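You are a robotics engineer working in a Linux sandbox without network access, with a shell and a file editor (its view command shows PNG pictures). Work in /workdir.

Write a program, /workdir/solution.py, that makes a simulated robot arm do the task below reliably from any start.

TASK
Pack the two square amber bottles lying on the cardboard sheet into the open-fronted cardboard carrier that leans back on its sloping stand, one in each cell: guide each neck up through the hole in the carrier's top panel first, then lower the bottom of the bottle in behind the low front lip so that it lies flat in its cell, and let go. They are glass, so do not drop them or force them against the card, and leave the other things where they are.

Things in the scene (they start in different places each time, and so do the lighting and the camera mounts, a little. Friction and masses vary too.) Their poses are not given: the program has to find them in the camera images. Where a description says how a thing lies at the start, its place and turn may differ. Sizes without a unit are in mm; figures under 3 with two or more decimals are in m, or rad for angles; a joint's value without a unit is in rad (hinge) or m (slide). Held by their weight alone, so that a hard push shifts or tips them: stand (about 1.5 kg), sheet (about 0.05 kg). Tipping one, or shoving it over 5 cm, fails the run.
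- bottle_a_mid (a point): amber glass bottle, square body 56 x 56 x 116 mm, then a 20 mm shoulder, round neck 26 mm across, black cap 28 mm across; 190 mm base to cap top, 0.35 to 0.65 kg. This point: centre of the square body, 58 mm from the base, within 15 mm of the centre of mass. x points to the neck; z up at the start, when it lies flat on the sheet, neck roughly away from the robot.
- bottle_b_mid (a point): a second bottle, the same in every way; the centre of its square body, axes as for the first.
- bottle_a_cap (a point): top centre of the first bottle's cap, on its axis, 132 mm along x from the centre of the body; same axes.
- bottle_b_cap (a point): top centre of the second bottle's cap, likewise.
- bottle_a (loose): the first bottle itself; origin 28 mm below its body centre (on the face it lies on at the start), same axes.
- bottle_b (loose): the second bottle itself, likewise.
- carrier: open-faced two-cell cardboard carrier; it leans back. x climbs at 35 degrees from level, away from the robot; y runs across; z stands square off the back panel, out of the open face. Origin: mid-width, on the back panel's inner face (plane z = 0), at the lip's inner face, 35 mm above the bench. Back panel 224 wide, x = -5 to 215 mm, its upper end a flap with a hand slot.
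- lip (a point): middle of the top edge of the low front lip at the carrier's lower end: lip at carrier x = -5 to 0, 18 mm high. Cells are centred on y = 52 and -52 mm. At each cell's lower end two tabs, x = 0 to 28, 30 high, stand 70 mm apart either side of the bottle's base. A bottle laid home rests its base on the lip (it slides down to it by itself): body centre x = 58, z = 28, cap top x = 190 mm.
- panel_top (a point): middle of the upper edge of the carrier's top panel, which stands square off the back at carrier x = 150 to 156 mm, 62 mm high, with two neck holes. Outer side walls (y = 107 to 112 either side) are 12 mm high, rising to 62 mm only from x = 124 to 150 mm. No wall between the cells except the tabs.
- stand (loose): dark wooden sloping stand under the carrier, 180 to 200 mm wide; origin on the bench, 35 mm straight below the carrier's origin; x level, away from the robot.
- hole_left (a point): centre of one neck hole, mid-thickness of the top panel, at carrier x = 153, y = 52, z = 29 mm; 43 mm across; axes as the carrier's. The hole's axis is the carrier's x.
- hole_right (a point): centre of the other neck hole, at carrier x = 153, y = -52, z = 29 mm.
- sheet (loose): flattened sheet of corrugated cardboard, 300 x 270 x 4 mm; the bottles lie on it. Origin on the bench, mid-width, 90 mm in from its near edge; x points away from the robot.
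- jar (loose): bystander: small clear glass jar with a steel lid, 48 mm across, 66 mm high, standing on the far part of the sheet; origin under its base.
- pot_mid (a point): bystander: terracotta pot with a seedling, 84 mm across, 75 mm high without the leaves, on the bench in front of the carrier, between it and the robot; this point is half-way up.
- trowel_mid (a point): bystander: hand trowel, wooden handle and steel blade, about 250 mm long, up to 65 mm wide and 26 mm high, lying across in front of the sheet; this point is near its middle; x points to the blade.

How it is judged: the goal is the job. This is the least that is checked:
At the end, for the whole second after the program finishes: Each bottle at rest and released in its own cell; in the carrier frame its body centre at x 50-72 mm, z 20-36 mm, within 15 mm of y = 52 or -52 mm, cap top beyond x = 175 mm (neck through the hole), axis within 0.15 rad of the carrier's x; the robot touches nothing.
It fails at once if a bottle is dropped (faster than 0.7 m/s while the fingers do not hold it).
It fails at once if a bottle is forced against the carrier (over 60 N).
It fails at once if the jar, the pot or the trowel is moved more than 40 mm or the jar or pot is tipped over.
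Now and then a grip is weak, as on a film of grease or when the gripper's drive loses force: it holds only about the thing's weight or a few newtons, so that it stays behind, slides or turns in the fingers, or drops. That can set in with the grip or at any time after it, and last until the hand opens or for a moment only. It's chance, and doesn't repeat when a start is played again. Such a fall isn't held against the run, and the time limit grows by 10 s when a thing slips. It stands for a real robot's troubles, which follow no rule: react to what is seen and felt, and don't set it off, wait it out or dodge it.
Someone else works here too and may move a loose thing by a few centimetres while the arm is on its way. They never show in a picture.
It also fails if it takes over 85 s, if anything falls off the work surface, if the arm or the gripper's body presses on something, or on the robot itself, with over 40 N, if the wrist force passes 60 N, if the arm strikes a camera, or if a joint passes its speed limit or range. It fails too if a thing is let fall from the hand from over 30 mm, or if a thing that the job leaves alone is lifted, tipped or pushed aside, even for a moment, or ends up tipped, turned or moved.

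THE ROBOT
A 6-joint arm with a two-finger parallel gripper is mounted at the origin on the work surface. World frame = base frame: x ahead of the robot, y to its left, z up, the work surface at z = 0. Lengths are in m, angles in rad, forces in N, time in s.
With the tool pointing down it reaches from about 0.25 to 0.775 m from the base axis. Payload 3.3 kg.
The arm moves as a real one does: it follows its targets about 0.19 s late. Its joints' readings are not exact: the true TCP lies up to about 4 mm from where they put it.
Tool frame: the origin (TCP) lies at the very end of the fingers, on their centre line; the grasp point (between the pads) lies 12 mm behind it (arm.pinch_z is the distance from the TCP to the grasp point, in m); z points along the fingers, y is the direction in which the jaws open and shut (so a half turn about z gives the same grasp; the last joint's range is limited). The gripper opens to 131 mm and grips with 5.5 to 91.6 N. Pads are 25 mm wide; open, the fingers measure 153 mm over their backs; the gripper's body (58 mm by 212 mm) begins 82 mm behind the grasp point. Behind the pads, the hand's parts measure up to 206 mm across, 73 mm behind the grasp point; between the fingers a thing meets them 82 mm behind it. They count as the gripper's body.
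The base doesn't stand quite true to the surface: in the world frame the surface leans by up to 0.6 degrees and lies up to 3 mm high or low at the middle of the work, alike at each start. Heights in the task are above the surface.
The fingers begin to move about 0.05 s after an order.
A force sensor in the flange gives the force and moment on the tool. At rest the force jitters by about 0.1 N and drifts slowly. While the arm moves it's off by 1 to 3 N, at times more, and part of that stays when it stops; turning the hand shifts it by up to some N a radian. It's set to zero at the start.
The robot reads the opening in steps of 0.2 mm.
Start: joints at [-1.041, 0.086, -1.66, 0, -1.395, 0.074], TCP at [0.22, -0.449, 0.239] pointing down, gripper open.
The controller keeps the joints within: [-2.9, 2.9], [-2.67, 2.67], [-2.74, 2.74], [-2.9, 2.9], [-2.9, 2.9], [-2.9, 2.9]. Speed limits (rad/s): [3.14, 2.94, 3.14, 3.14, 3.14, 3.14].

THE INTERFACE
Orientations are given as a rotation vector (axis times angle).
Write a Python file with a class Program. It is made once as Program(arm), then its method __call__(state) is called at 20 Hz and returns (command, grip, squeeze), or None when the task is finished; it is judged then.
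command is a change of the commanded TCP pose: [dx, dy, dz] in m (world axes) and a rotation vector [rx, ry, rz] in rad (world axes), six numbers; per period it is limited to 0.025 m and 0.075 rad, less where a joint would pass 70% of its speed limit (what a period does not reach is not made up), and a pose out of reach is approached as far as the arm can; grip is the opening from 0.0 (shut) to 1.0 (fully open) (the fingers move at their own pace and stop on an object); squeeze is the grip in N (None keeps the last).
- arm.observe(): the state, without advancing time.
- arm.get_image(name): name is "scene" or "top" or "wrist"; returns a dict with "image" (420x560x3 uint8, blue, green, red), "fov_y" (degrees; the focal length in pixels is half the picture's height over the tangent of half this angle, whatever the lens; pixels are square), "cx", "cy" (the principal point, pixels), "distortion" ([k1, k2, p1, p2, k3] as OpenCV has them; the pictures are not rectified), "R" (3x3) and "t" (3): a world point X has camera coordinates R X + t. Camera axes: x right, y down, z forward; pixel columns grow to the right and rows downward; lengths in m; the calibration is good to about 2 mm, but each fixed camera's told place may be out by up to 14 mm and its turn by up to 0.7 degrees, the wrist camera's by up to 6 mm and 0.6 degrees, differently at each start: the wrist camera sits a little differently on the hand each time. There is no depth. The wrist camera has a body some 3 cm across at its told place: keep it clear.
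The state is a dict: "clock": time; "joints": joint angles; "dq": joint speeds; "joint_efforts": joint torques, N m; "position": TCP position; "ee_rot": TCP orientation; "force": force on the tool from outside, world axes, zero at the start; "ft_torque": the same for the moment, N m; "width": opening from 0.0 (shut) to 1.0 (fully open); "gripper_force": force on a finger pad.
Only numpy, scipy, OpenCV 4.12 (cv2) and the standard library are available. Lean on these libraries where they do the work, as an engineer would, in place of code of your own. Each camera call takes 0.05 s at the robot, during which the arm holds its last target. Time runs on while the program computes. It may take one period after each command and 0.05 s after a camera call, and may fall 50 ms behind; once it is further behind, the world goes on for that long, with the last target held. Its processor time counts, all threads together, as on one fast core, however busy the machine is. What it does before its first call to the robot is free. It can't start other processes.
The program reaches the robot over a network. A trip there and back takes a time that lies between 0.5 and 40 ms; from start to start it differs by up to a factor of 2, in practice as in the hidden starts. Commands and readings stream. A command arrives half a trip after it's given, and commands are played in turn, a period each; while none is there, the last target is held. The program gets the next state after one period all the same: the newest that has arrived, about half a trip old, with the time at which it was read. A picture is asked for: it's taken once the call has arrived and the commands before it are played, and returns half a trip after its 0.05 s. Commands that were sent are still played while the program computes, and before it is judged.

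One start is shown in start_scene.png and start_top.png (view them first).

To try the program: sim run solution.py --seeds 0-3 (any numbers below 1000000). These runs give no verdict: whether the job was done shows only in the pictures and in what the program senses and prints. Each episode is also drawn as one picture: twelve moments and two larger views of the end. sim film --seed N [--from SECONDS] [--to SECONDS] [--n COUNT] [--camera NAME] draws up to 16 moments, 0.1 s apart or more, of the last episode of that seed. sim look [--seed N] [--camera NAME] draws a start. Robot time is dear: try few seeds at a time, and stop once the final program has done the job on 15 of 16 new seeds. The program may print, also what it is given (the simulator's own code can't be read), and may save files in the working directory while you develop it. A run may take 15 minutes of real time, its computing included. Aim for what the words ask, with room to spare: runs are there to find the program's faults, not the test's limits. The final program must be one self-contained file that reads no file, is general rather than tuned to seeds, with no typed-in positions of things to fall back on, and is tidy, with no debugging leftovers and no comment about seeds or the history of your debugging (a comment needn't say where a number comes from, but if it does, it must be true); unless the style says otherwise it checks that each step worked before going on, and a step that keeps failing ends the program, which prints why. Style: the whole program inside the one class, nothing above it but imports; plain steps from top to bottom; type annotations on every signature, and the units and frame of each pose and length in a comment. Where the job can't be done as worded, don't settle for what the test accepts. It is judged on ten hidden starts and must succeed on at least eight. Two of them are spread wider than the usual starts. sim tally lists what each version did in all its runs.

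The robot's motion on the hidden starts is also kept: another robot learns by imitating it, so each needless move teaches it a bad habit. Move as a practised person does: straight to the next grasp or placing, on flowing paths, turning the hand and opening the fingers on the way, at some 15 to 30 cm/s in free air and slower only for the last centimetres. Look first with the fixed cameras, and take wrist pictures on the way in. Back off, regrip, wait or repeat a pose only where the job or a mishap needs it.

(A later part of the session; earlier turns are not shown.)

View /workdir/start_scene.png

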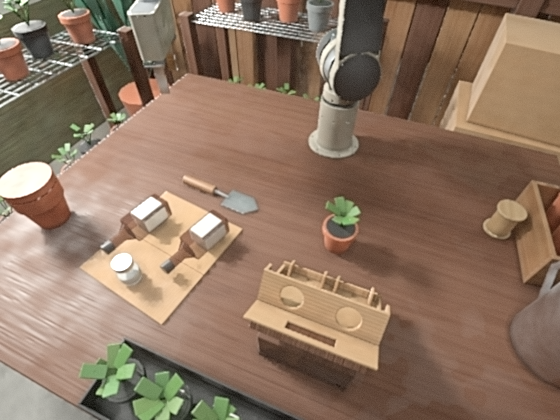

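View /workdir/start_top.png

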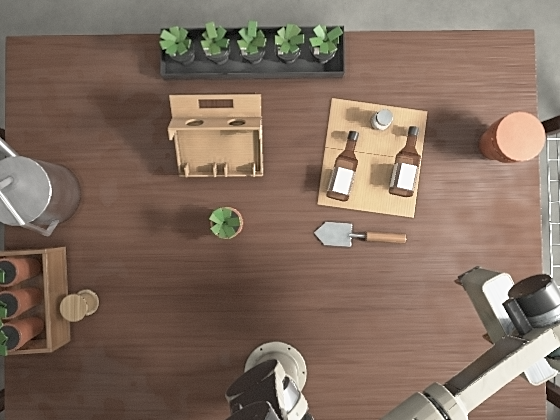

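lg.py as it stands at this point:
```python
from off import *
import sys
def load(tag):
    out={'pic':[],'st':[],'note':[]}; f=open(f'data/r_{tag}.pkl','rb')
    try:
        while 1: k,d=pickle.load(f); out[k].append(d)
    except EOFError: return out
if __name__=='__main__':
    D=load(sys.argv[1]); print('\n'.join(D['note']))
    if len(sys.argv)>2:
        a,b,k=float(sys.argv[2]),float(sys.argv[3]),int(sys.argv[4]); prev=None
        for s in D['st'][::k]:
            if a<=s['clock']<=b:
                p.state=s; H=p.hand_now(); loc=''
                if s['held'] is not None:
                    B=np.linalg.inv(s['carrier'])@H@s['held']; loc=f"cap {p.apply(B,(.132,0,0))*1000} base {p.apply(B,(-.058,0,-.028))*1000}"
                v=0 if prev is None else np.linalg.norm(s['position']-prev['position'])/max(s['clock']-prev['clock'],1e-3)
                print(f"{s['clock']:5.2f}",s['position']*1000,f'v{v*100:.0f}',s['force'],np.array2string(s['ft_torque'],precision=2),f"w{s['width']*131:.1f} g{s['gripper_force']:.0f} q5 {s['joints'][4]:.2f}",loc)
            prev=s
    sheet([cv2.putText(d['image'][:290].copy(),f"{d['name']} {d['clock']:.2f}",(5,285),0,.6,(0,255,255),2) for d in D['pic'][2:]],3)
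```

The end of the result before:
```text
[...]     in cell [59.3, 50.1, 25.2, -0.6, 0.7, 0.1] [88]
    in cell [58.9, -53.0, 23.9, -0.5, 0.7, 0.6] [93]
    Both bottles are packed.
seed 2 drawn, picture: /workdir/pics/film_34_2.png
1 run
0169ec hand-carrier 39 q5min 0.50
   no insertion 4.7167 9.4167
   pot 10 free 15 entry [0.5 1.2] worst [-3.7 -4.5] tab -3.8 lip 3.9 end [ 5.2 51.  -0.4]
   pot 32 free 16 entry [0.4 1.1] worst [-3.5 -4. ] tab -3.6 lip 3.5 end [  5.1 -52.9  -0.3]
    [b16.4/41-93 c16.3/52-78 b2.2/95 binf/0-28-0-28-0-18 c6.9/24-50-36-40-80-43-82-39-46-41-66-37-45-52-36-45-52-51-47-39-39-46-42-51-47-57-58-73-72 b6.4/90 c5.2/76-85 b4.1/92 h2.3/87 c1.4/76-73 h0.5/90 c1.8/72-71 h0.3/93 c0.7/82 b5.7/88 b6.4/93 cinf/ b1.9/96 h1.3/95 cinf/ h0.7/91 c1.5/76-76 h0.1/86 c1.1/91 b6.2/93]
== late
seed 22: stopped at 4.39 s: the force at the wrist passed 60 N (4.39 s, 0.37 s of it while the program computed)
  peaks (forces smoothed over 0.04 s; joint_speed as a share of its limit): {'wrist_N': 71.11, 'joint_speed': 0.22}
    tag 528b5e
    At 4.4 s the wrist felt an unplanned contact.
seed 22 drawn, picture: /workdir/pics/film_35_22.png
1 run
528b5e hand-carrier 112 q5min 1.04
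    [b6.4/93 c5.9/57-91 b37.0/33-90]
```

```bash
cd /workdir; python3 lg.py 528b5e 3.8 5 1 | tail -14 | cut -c1-120;  python3 lg.py 849830 9.2 10.2 1 | tail -20 | cut -c1-120
```

```text
 3.15 bottle d=6.4 [93] [510.1, 106.9, 27.5, 12.6, 0.5, -0.0]
 3.15 carrier d=5.9 [57, 91] [571.5, -171.7, 31.8, 3.9, -34.6, -0.3]
 3.81 bottle d=37.0 [33, 90] [510.7, 106.5, 26.3, 12.7, 0.7, -0.0]
 3.81 [517.4 120.8 117.5] v13 [ 1.7 -1.4 -0.8] [-0.03 -0.06 -0.09] w92.0 g0 q5 -1.15 
 3.92 [516. 127. 105.] v13 [2.7 0.1 0. ] [ 0.01 -0.06 -0.1 ] w92.0 g0 q5 -1.13 
 3.97 [515.3 129.2 100.4] v10 [2.5 0.1 1.5] [ 0.02 -0.05 -0.07] w92.0 g0 q5 -1.12 
 4.02 [515.  131.4  96.3] v9 [ 2.4 -0.9  1.6] [-0.01 -0.06 -0.09] w92.0 g0 q5 -1.11 
 4.07 [514.9 133.7  91.9] v10 [ 3.1 -0.1  1.8] [ 0.01 -0.06 -0.07] w92.0 g0 q5 -1.10 
 4.12 [514.7 136.1  87.1] v11 [ 2.4 -1.3  1.2] [ 0.02 -0.07 -0.08] w92.0 g0 q5 -1.09 
 4.17 [514.3 138.3  81.7] v12 [ 2.  -1.6  1.2] [ 0.02 -0.06 -0.07] w92.0 g0 q5 -1.08 
 4.22 [513.7 140.1  76. ] v12 [ 2.1 -1.4  0.7] [ 0.02 -0.05 -0.09] w92.0 g0 q5 -1.07 
 4.27 [513.3 141.4  70.1] v12 [ 2.2 -0.6  0.6] [ 0.02 -0.08 -0.11] w92.0 g0 q5 -1.06 
 4.32 [512.9 142.4  64.3] v12 [ 2.6 -0.4  0.1] [ 0.02 -0.06 -0.11] w92.0 g0 q5 -1.05 
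 4.37 [512.8 142.8  59. ] v11 [-10.8  -6.2  79.1] [-5.11  1.53 -0.46] w92.0 g46 q5 -1.04 
 9.21 [519.1 112.5  32. ] v6 [-4.7 -5.3 -3.4] [-0.09  0.08 -0.11] w55.6 g60 q5 -0.97 cap [ 63.1 334.4 -31.5] base [-100.
 9.26 [519.  112.5  29.3] v5 [-5.2 -5.6 -3.7] [-0.1   0.09 -0.11] w55.6 g60 q5 -0.97 cap [ 61.5 334.4 -33.7] base [-101.
 9.31 [518.9 112.5  26.8] v5 [-4.7 -5.8 -3.1] [-0.1   0.08 -0.1 ] w55.6 g60 q5 -0.96 cap [ 60.  334.4 -35.8] base [-103.
 9.36 [518.8 112.4  24.5] v5 [-4.1 -6.5 -2.6] [-0.11  0.08 -0.09] w55.6 g60 q5 -0.96 cap [ 58.6 334.4 -37.7] base [-104.
 9.41 [518.7 112.4  22.6] v4 [-4.2 -6.  -1.9] [-0.11  0.06 -0.08] w55.6 g60 q5 -0.96 cap [ 57.4 334.4 -39.2] base [-105.
 9.46 [518.6 112.4  21.1] v3 [-3.9 -6.  -3.2] [-0.11  0.07 -0.08] w55.6 g60 q5 -0.95 cap [ 56.5 334.4 -40.4] base [-106.
 9.51 [518.6 112.4  20.1] v2 [-4.1 -5.7 -1.5] [-0.09  0.14 -0.1 ] w55.6 g60 q5 -0.95 cap [ 55.9 334.4 -41.3] base [-107.
 9.56 [518.7 112.4  19.7] v1 [-3.9 -5.4  6.5] [-0.18  0.64 -0.13] w55.6 g60 q5 -0.95 cap [ 55.8 334.5 -41.6] base [-107.
 9.61 [518.7 112.5  19.7] v0 [-5.  -5.8  7.1] [-0.32  0.86 -0.11] w55.6 g60 q5 -0.95 
 9.66 [519.  112.5  19.6] v1 [-5.  -6.5 -0. ] [-0.12  0.08 -0.1 ] w58.4 g0 q5 -0.95 
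 9.71 [519.4 112.6  19.6] v1 [-4.  -6.   0.7] [-0.08  0.02 -0.08] w66.7 g0 q5 -0.95 
 9.76 [519.3 112.6  19.6] v0 [-4.  -5.9  0.8] [-0.08  0.05 -0.07] w72.8 g0 q5 -0.95 
 9.81 [519.4 112.6  19.6] v0 [-4.1 -6.   0.9] [-0.09  0.06 -0.09] w77.6 g0 q5 -0.95 
 9.86 [519.4 112.6  19.6] v0 [-3.9 -6.1  0.9] [-0.09  0.04 -0.1 ] w85.9 g0 q5 -0.95 
 9.91 [519.4 112.6  19.6] v0 [-4.1 -6.   0.7] [-0.09  0.05 -0.09] w89.8 g0 q5 -0.95 
 9.96 [519.4 112.6  19.6] v0 [-4.2 -5.9  0.9] [-0.1   0.05 -0.08] w91.3 g0 q5 -0.95 
10.01 [519.3 112.6  19.6] v0 [-4.  -6.   0.9] [-0.09  0.05 -0.09] w91.8 g0 q5 -0.95 
10.06 [519.2 112.6  19.8] v0 [-3.5 -6.1  0.3] [-0.06  0.01 -0.09] w91.8 g0 q5 -0.95 
10.11 [518.2 112.3  20.7] v3 [-4.3 -6.7 -0.6] [-0.08  0.04 -0.09] w92.0 g0 q5 -0.95 
10.16 [517.  112.   22.7] v5 [-5.4 -5.4 -1.8] [-0.07  0.05 -0.11] w92.0 g0 q5 -0.96
```

```bash
cd /workdir; sed -n 1,470p solution.py; awk 'length>100{c++} length>105{print FNR": "length} END{print c, NR}' solution.py
```

```text
from collections import deque
from itertools import product
from types import SimpleNamespace
from typing import Any, Generator, Optional, Sequence

import cv2
import numpy as np
from numpy import ndarray
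from scipy.spatial.transform import Rotation


class Program:
    """Packs two bottles into the sloping carrier: neck through the hole, then base behind the lip.

    Lengths are in m, angles in rad, forces in N, times in s, unless a comment says otherwise.
    A pose is a 4x4 matrix, in the world frame unless a comment says otherwise. The frames:
      carrier: origin at the lip's inner face; x up the back panel, z out of the open face.
      bottle:  origin at the centre of the square body; x to the neck, z out of the upper face.
      hand:    origin at the TCP; x to the wrist camera's side, z back up the fingers.
    Things are found by fitting the edges of their models to the pictures.
    """

    Steps = Generator[tuple, None, Any]  # yields one (command, grip, squeeze) per period

    class Mishap(Exception):
        """A step did not work; the bottle in question has to be found and taken anew."""

    class Bump(Mishap):
        """The wrist felt a contact, and the arm has been stopped."""

    # The carrier as boxes [low corner, high corner]; carrier frame, written in mm.
    CARD = np.array([
        [[-5, -112, -5], [180, 112, 0]], [[203, -112, -5], [215, 112, 0]],    # back panel
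        [[180, 43, -5], [203, 112, 0]], [[180, -112, -5], [203, -43, 0]],     # beside the slot
        [[-5, -112, 0], [0, 112, 18]], [[150, -112, 0], [156, 112, 62]],      # lip, top panel
        [[0, 107, 0], [124, 112, 12]], [[0, -112, 0], [124, -107, 12]],       # low side walls
        [[124, 107, 0], [150, 112, 62]], [[124, -112, 0], [150, -107, 62]],   # high side walls
        [[0, 12, 0], [28, 17, 30]], [[0, -17, 0], [28, -12, 30]],             # inner tabs
        [[0, 87, 0], [28, 92, 30]], [[0, -92, 0], [28, -87, 30]]]) / 1000     # outer tabs
    SLOPE = np.radians(35)                       # of the carrier's x axis from level
    CARRIER_Z = 0.035                            # m, carrier origin above the bench
    CELL_Y, HOLE_X, HOLE_Z = 0.052, 0.153, 0.029  # m, carrier frame

    # The bottle; m, bottle frame.
    GLASS = np.array([[[-0.058, -0.028, -0.028], [0.070, 0.028, 0.028]],      # body
                      [[0.070, -0.014, -0.014], [0.132, 0.014, 0.014]]])      # neck and cap
    ROUNDS = np.array([[-0.052, 0.052, 0.0057, 0.0057],   # from x, to x, radius at each: corner,
                       [0.061, 0.076, 0.0245, 0.0145],    # shoulder,
                       [0.081, 0.106, 0.0129, 0.0129],    # neck
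                       [0.109, 0.130, 0.0134, 0.0134]])   # and cap
    HALF, CAP_FROM, CAP_TOP = 0.028, 0.1086, 0.132
    LABEL_FROM, LABEL_TO, LABEL_HALF, LABEL_OUT = -0.0413, 0.0246, 0.0204, 0.0285
    BALANCE_X = 0.012                            # about where its centre of mass lies
    LYING_Z = 0.032                              # m, its centre above the bench, on the sheet

    # The hand.
    STROKE, OPEN_TO_PICK, OPEN_TO_RELEASE = 0.131, 0.092, 0.076  # m between the pads
    SQUEEZE = 60.0                               # N
    HAND = np.array([[[-0.029, -0.106, 0.084], [0.029, 0.106, 0.400]],        # m, hand frame: body,
                     [[0.050, -0.017, 0.165], [0.084, 0.017, 0.400]],         # camera and fingers,
                     [[-0.013, 0.044, 0.0], [0.013, 0.057, 0.084]],           # with the room they
                     [[-0.013, -0.057, 0.0], [0.013, -0.044, 0.084]]])        # sweep on the way in
    FINGER = np.array([[[-0.013, -0.005, 0.0], [0.013, 0.005, 0.084]]])       # m, from its own tip
    WRIST_ROWS = 272                             # px; below this the hand fills the wrist picture

    PERIOD = 0.05                                # s
    FAST, BRISK, STEADY, NEAR, SLOW, CREEP = 0.28, 0.18, 0.13, 0.11, 0.055, 0.04  # m/s
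    LEVER = 0.27                                 # m; a turn of 1 rad takes as long as this much way
    FIRM, LIGHT = (16.0, 3.0), (7.0, 1.0)        # N, N m: change at the wrist that means contact
    ENTRY_TILT = 0.45                            # rad from the carrier's x, as the cap nears a hole
    TRAVEL_Z = 0.20                              # m; above everything on the work area
    GOOD, FAIR = 0.80, 0.66                      # share of a model's edges found in a picture
    TRIES = 4

    def __init__(self, arm: Any) -> None:
        cv2.setNumThreads(1)
        self.arm = arm
        self.card_points, self.card_tangents = self.box_edges(self.CARD, 0.007)  # carrier frame
        self.lenses: dict[str, tuple] = {}
        self.blend = np.hanning(11)[1:-1] / np.hanning(11).sum()  # rounds the path's corners
        self.state = arm.observe()
        self.sent = self.hand_now()              # the hand pose last commanded
        self.trail = deque([self.to_vector(self.sent)] * len(self.blend), len(self.blend))
        self.felt: deque = deque(maxlen=20)      # the last second's wrist forces and moments
        self.opening = self.STROKE               # m, ordered between the pads
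        self.mount = np.eye(4)                   # wrist camera, hand frame
        self.carrier = np.eye(4)
        self.bottles: list[ndarray] = []         # where each was last seen, or left
        self.cells: list[float] = []             # m, carrier y of the free cells, next one first
        self.held: Optional[ndarray] = None      # the gripped bottle, hand frame
        self.gripped = np.eye(4)                 # the same, as it was when the fingers closed
        self.patience = 0                        # periods of too light a grip still put up with
        self.steps = self.job()

    def __call__(self, state: dict) -> Optional[tuple]:
        self.state = state
        return next(self.steps, None)

    # ------------------------------------------------------------------ the job

    def job(self) -> Steps:
        """The bottle nearer the carrier goes to the far cell, so neither passes over the other."""
        try:
            self.survey()
            side = np.sign(self.in_carrier(self.bottles[0])[1, 3])
            self.cells = [-side * self.CELL_Y, side * self.CELL_Y]
            for index in range(2):
                yield from self.pack(index)
                self.cells.pop(0)
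            print("Both bottles are packed.")
        except self.Mishap as why:
            print(f"Giving up: {why}.")
            self.held = None
        yield from self.settle(None)

    def survey(self) -> None:
        """Finds the carrier and both bottles from above, before the arm moves."""
        self.mount = np.linalg.inv(self.hand_now()) @ self.look("wrist").pose
        for _ in range(self.TRIES):
            view = self.look("top")
            carrier, bottles = self.find_carrier(view), self.find_bottles(view)
            if carrier is not None and len(bottles) >= 2:
                self.carrier = carrier
                self.bottles = sorted(bottles[:2], key=lambda b: abs(self.in_carrier(b)[1, 3]))
                return
        raise self.Mishap("the top camera does not show the carrier and two bottles")

    def pack(self, index: int) -> Steps:
        """Brings one bottle home to the first free cell, starting afresh after a mishap."""
        for _ in range(self.TRIES):
            try:
                yield from self.pick(index)
                if not self.is_threaded(self.bottles[index]):
                    yield from self.carry(index)
                yield from self.insert(index)
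                yield from self.release(index)
                return
            except self.Mishap as why:
                self.report(why)
            yield from self.recover(index)
            if self.is_home(self.bottles[index]):
                return
        raise self.Mishap(f"a bottle is still not packed after {self.TRIES} tries")

    def pick(self, index: int) -> Steps:
        """Comes down on the bottle, correcting the way by wrist pictures, and grips it."""
        self.opening = self.OPEN_TO_PICK
        if np.linalg.norm(self.bottles[index][:3, 3] - self.state["position"]) > 0.12:
            above = self.level(self.bottles[index] @ self.pose((self.BALANCE_X, 0, 0.17)))
            yield from self.go(above, self.FAST)
            yield from self.go(self.bottles[index] @ self.pose((self.BALANCE_X, 0, 0.11)), self.BRISK)
            view = self.look("wrist")
            self.track_bottle(view, index)
            self.track_carrier(view, index)

        for _ in range(self.TRIES):
            grasp = self.choose_grasp(index)     # hand, bottle frame
            yield from self.go(self.bottles[index] @ self.pose((0, 0, 0.055)) @ grasp, self.STEADY)
            if self.track_bottle(self.look("wrist"), index) < 0.012:
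                break
        else:
            raise self.Mishap("the wrist camera gets no steady sight of the bottle")

        yield from self.go(self.bottles[index] @ grasp, self.NEAR, self.LIGHT)
        yield from self.settle(self.LIGHT, 0.008)
        self.opening = 0.0
        for _ in range(15):
            yield from self.tick(None)
            if self.state["gripper_force"] > 0.7 * self.SQUEEZE:
                break
        else:
            raise self.Mishap("the grip does not tighten")
        self.held = self.gripped = np.linalg.inv(self.hand_now()) @ self.bottles[index]
        self.patience = 3
        self.check_grip()

    def carry(self, index: int) -> Steps:
        """Lifts the bottle and swings it in front of the top panel, above its cell."""
        start = self.bottles[index]
        yield from self.bring(self.lifted(start), self.BRISK)
        beside = np.clip(self.in_carrier(start)[1, 3], -0.18, 0.18)  # m, carrier y
        yield from self.bring(self.over_carrier(beside), self.FAST)
        view = self.look("wrist")
        if self.track_held(view) > 0.006:
            raise self.Mishap("the bottle slipped as it was lifted")
        self.track_carrier(view, index)
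        yield from self.bring(self.over_carrier(self.cells[0]), self.FAST)
        self.sight(index)

    def insert(self, index: int) -> Steps:
        """Threads the neck and lays the bottle down; after a knock, eases off and aims again."""
        for _ in range(self.TRIES):
            try:
                if not self.is_threaded(self.hand_now() @ self.held):
                    yield from self.line_up(index)
                    yield from self.bring(self.threaded(0.014, 0.30), self.SLOW, self.LIGHT)
                yield from self.lay_down()
                return
            except self.Bump as why:
                self.report(why)
            yield from self.ease_off(index)
        raise self.Mishap("the bottle keeps catching on the carrier")

    def line_up(self, index: int) -> Steps:
        """Brings the cap before its hole, with the base still high enough to clear the pot."""
        lower = self.pose((0, 0, -0.002))        # coming from above, the trailing arm runs high
        for _ in range(self.TRIES):
            yield from self.bring(self.threaded(-0.028, self.ENTRY_TILT) @ lower, self.NEAR)
            if self.sight(index) < 0.007:
                yield from self.bring(self.threaded(-0.012, self.ENTRY_TILT) @ lower,
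                                      self.SLOW, self.LIGHT)
                return
            self.stop()
        raise self.Mishap("the wrist camera gets no steady sight of the carrier")

    def lay_down(self) -> Steps:
        """Slides the neck on until the base is past the lip, then pivots it down about the hole."""
        yield from self.bring(self.threaded(0.047, 0.23), self.NEAR, self.LIGHT)
        try:
            yield from self.bring(self.threaded(0.047, 0.09), self.SLOW, self.LIGHT)
            yield from self.bring(self.carrier @ self.pose((0.063, self.cells[0], self.HALF)),
                                  self.CREEP, self.LIGHT)
            yield from self.settle(self.LIGHT)
        except self.Bump:
            if not self.is_home(self.hand_now() @ self.held):
                raise

    def release(self, index: int) -> Steps:
        """Lets go, draws the fingers out and checks that the bottle lies in its cell."""
        yield from self.let_go(index)
        yield from self.go(self.hand_now() @ self.pose((0, 0, 0.12)), self.BRISK)
        self.bottles[index] = self.carrier @ self.pose((0.058, self.cells[0], self.HALF))
        seen = np.isfinite(self.track_bottle(self.look("wrist"), index))
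        if not (seen and self.is_home(self.bottles[index])):
            raise self.Mishap("the bottle is not seen lying in its cell")

    def let_go(self, index: int) -> Steps:
        self.bottles[index] = self.hand_now() @ self.held
        self.held, self.opening = None, self.OPEN_TO_RELEASE
        for _ in range(20):
            yield from self.tick(None)
            if self.state["width"] * self.STROKE > 2 * self.HALF + 0.008:
                return
        raise self.Mishap("the fingers do not open")

    def sight(self, index: int) -> float:
        """Checks the held bottle and the carrier in one picture; returns the correction (m)."""
        view = self.look("wrist")
        return self.track_held(view) + self.track_carrier(view, index)

    def check_grip(self) -> None:
        if abs(self.state["width"] * self.STROKE - 2 * self.HALF) > 0.005:
            self.held = None
            raise self.Mishap("the bottle is not between the pads")
        if self.state["gripper_force"] < 0.4 * self.SQUEEZE:
            self.patience -= 1
            # Once over the carrier, the cell is nearer than the way back.
            if self.patience == 0 and abs(self.in_carrier(self.hand_now())[1, 3]) > 0.15:
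                raise self.Mishap("the grip has lost its force")

    # ------------------------------------------------------------------ mishaps

    def report(self, why: Exception) -> None:
        print(f"At {self.state['clock']:.1f} s {why}.")

    def ease_off(self, index: int) -> Steps:
        """Takes a fresh look after a knock, and draws the bottle a little way back and up."""
        yield from self.settle(None)
        self.sight(index)
        bottle = self.hand_now() @ self.held
        if self.is_threaded(bottle):
            depth = self.apply(self.in_carrier(bottle), (self.CAP_TOP, 0, 0))[0] - self.HOLE_X
            yield from self.bring(self.threaded(min(depth, 0.045), 0.30), self.SLOW, None)
        else:
            yield from self.bring(bottle @ self.pose((-0.012, 0, 0.004)), self.SLOW, None)
        yield from self.settle(None)

    def recover(self, index: int) -> Steps:
        """Frees the hand and finds out where the bottle now lies."""
        self.stop()
        if self.held is not None:
            yield from self.put_down(index)
        self.opening = self.OPEN_TO_PICK
        for _ in range(20):
            yield from self.tick(None)
            if self.state["width"] * self.STROKE > 2 * self.HALF + 0.008:
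                break
        hand = self.hand_now()
        if np.linalg.norm(hand[:3, 3] - self.bottles[index][:3, 3]) < 0.06:
            yield from self.go(hand @ self.pose((0, 0, 0.06)), self.NEAR, None)
        yield from self.settle(None)
        view = self.look("wrist")
        if np.isfinite(self.track_bottle(view, index)):
            self.track_carrier(view, index)
        else:
            yield from self.look_around(index)
        self.cells.sort(key=lambda y: not self.is_threaded(self.bottles[index], y))

    def put_down(self, index: int) -> Steps:
        """Lays a badly held bottle down again: in its cell if threaded, else where it came from."""
        place, self.patience = self.bottles[index], 0
        try:
            if self.is_threaded(self.hand_now() @ self.held):
                yield from self.lay_down()
            else:
                y = self.in_carrier(self.hand_now())[1, 3]
                if abs(y) < 0.15:
                    yield from self.bring(self.over_carrier(y), self.BRISK)
                    beside = np.clip(self.in_carrier(place)[1, 3], -0.18, 0.18)
                    yield from self.bring(self.over_carrier(beside), self.FAST)
                height = np.clip(self.state["position"][2] - place[2, 3], 0, 0.06)
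                yield from self.bring(place @ self.pose((0, 0, height)), self.BRISK)
                yield from self.bring(place, self.SLOW, self.LIGHT)
                yield from self.settle(self.LIGHT)
        except self.Bump:                        # it has touched down, unless still on the way
            bottle = self.hand_now() @ self.held
            if not self.is_threaded(bottle) and np.linalg.norm((bottle - place)[:2, 3]) > 0.05:
                raise
        except self.Mishap as why:               # it has slid out of the fingers
            self.report(why)
        if self.held is not None:
            yield from self.let_go(index)

    def look_around(self, index: int) -> Steps:
        """Searches from high up: first the carrier and the bench before it, then round the sheet."""
        bench = self.level(self.carrier)
        here, origin = (self.in_carrier(pose)[1, 3] for pose in (self.hand_now(), self.bottles[index]))
        for x, y in ((-0.05, here), (0.04, 0.5 * (here + origin)), (-0.21, 0.5 * origin)):  # m
            yield from self.go(bench @ self.pose((x, y, 0.25)), self.FAST)
            yield from self.settle(self.FIRM)
            view = self.look("wrist")
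            self.hide(view, self.bottles[1 - index], self.GLASS)
            for bottle in self.find_bottles(view, tilted=True):
                if self.apart(bottle, self.bottles[1 - index]) > 0.05:
                    self.bottles[index] = bottle
                    self.track_carrier(view, index)
                    return
        raise self.Mishap("the bottle is not seen lying anywhere")

    # ------------------------------------------------------------------ places

    def in_carrier(self, pose: ndarray) -> ndarray:
        return np.linalg.inv(self.carrier) @ pose

    def cap_at(self, x: float, y: float, z: float, tilt: float) -> ndarray:
        """Bottle pose with the cap's top at x, y, z (m, carrier frame), base raised by tilt."""
        return self.carrier @ self.pose((x, y, z), pitch=-tilt) @ self.pose((-self.CAP_TOP, 0, 0))

    def over_carrier(self, y: float) -> ndarray:
        """Bottle pose at carrier y (m), nearly level, from which it clears the walls and the pot."""
        return self.cap_at(0.126, y, 0.105, 0.52)

    def threaded(self, depth: float, tilt: float) -> ndarray:
        """Bottle pose with its axis through the hole's centre and the cap's top depth m past it."""
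        return self.cap_at(self.HOLE_X, self.cells[0], self.HOLE_Z, tilt) @ self.pose((depth, 0, 0))

    def is_threaded(self, bottle: ndarray, cell_y: Optional[float] = None) -> bool:
        """Whether the cap is in the hole of the cell at cell_y (by default, the one aimed at)."""
        cap = self.apply(self.in_carrier(bottle), (self.CAP_TOP, 0, 0))
        off = cap - (self.HOLE_X, self.cells[0] if cell_y is None else cell_y, self.HOLE_Z)
        return bool(0 < off[0] < 0.06 and np.linalg.norm(off[1:]) < 0.025)

    def lifted(self, bottle: ndarray) -> ndarray:
        """The pose to which a bottle is raised before it is moved sideways."""
        local = np.linalg.inv(self.level(self.carrier)) @ bottle
        cap = self.apply(self.in_carrier(bottle), (self.CAP_TOP, 0, 0))
        beside = abs(local[1, 3]) > 0.17 and local[0, 0] > 0.8  # else it may be hemmed in
        under_panel = abs(cap[1]) < 0.112 and 0.09 < cap[0] < self.HOLE_X
        way = self.carrier[:3, 2] if under_panel else np.array([0, 0, 1.0])
        rise = 0.05 if beside else max(0.05, self.TRAVEL_Z - bottle[2, 3])
        return self.nudge(bottle, np.r_[rise * way, 0, 0, 0])

    def is_home(self, bottle: ndarray) -> bool:
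        local = self.in_carrier(bottle)
        off = np.abs(local[:3, 3] - (0.061, self.cells[0], 0.027))
        return bool((off < (0.011, 0.012, 0.008)).all() and local[0, 0] > np.cos(0.08))

    def level(self, pose: ndarray) -> ndarray:
        return self.pose(pose[:3, 3], self.to_vector(pose)[3])

    def choose_grasp(self, index: int) -> ndarray:
        """Hand pose, bottle frame: at the point of balance, or as near it as there is room."""
        other = self.apply(self.bottles[1 - index], self.box_edges(self.GLASS, 0.01)[0])
        obstacles = np.vstack([self.apply(self.carrier, self.card_points), other])
        steep = max(0.0, self.to_vector(self.bottles[index])[4] - self.SLOPE)  # not for the hand
        grasps, rooms = [], []
        for pitch, back in product((-steep, 0.2 - steep), (0.0, 0.012, 0.024, 0.036)):
            grasps.append(self.pose((self.BALANCE_X - back, 0, 0), pitch=pitch)
                          @ self.pose((0, 0, -self.arm.pinch_z)))
            points = self.apply(np.linalg.inv(self.bottles[index] @ grasps[-1]), obstacles)[:, None]
            outside = points - np.clip(points, self.HAND[:, 0], self.HAND[:, 1])
            rooms.append(min(np.linalg.norm(outside, axis=2).min(), 0.012))
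        return grasps[int(np.argmax(rooms))]

    # ------------------------------------------------------------------ motion

    def hand_now(self) -> ndarray:
        hand = self.pose(self.state["position"])
        hand[:3, :3] = Rotation.from_rotvec(self.state["ee_rot"]).as_matrix() * (1, -1, -1)
        return hand

    def bring(self, bottle: ndarray, speed: float, guard: Optional[tuple] = FIRM) -> Steps:
        """Like go, for a pose of the held bottle."""
        yield from self.go(bottle @ np.linalg.inv(self.held), speed, guard)

    def go(self, hand: ndarray, speed: float, guard: Optional[tuple] = FIRM) -> Steps:
        """Leads the hand to a pose at speed m/s. The arm trails by some 0.4 s, so legs blend."""
        start, goal = self.trail[-1], self.to_vector(hand)
        way = max(np.linalg.norm((goal - start)[:3]), self.LEVER * np.linalg.norm((goal - start)[3:]))
        for aim in np.linspace(start, goal, max(1, round(way / speed / self.PERIOD)) + 1)[1:]:
            yield from self.tick(guard, aim)

    def settle(self, guard: Optional[tuple], within: float = 0.0015) -> Steps:
        """Lets the arm catch up, to within so many m."""
        for _ in range(20):
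            if np.linalg.norm(self.state["position"] - self.trail[-1][:3]) < within:
                return
            yield from self.tick(guard)

    def tick(self, guard: Optional[tuple], aim: Optional[ndarray] = None) -> Steps:
        """One period of motion; afterwards checks the grip and, with a guard, for contact."""
        self.trail.append(self.trail[-1] if aim is None else aim)
        target = self.to_pose(self.blend @ np.array(self.trail))
        command = self.change(self.sent, target)
        command /= max(1.0, np.linalg.norm(command[:3]) / 0.024, np.linalg.norm(command[3:]) / 0.07)
        self.sent = self.nudge(self.sent, command)
        yield command, self.opening / self.STROKE, self.SQUEEZE

        if guard is None:
            self.felt.clear()
        self.felt.append(np.array([self.state["force"], self.state["ft_torque"]]))
        usual = np.median(self.felt, axis=0)
        if guard is not None and (np.linalg.norm(self.felt[-1] - usual, axis=1) > guard).any():
            self.stop()
            raise self.Bump("the wrist felt an unplanned contact")
        if self.held is not None:
            self.check_grip()

    def stop(self) -> None:
        """Drops the rest of the path and aims at where the hand is."""
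        self.trail.extend([self.to_vector(self.hand_now())] * len(self.trail))

    # ------------------------------------------------------------------ finding things

    def find_carrier(self, view: SimpleNamespace) -> Optional[ndarray]:
        """Searches the arm's reach, tile by tile, for the carrier."""
        tiles = [self.pose((x, y, self.CARRIER_Z), pitch=self.SLOPE)
                 for x, y in product((0.42, 0.62), (-0.4, -0.2, 0.0, 0.2, 0.4))]
        rough = [self.search(view, "carrier", tile, (0.1, 0.1, 0, 0, 0, 0.6), 0.014, 1)
                 for tile in tiles]
        fits = []
        for pose, _ in sorted(rough, key=lambda found: -found[1])[:3]:
            pose, score = self.search(view, "carrier", pose, (0.02, 0.02, 0, 0, 0, 0.15), 0.007)
            pose, share = self.refine(view, "carrier", pose, (0.02, 0.02, 0.001, 0.005, 0.005, 0.1))
            fits.append((score * share, pose))
        merit, pose = max(fits, key=lambda fit: fit[0])
        return pose if merit > 0.3 else None

    def find_bottles(self, view: SimpleNamespace, tilted: bool = False) -> list[ndarray]:
        """Tries a bottle under every white patch and returns those that fit, best first.

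        They are taken to lie flat on the sheet; with tilted, at any height and slope.
        """
        heights, pitches = ((0.03, 0.05, 0.07, 0.09, 0.11), (-0.3, 0, 0.3, 0.6, 0.9)) if tilted \
            else ((self.LYING_Z,), (0,))         # of the centre, m; rad
        sectors = np.linspace(-0.25 * np.pi, 1.75 * np.pi, 80, endpoint=False).reshape(4, -1)
        lies = np.array([[self.pose((0, 0, height), yaw, pitch) for yaw in yaws]
                         for height, pitch, yaws in product(heights, pitches, sectors)])
        labels = lies[..., :3, :] @ (0.5 * (self.LABEL_FROM + self.LABEL_TO), 0, self.LABEL_OUT, 1)
        eye, fits = view.pose[:3, 3], []
496: 109
567: 106
716: 108
23 844
```

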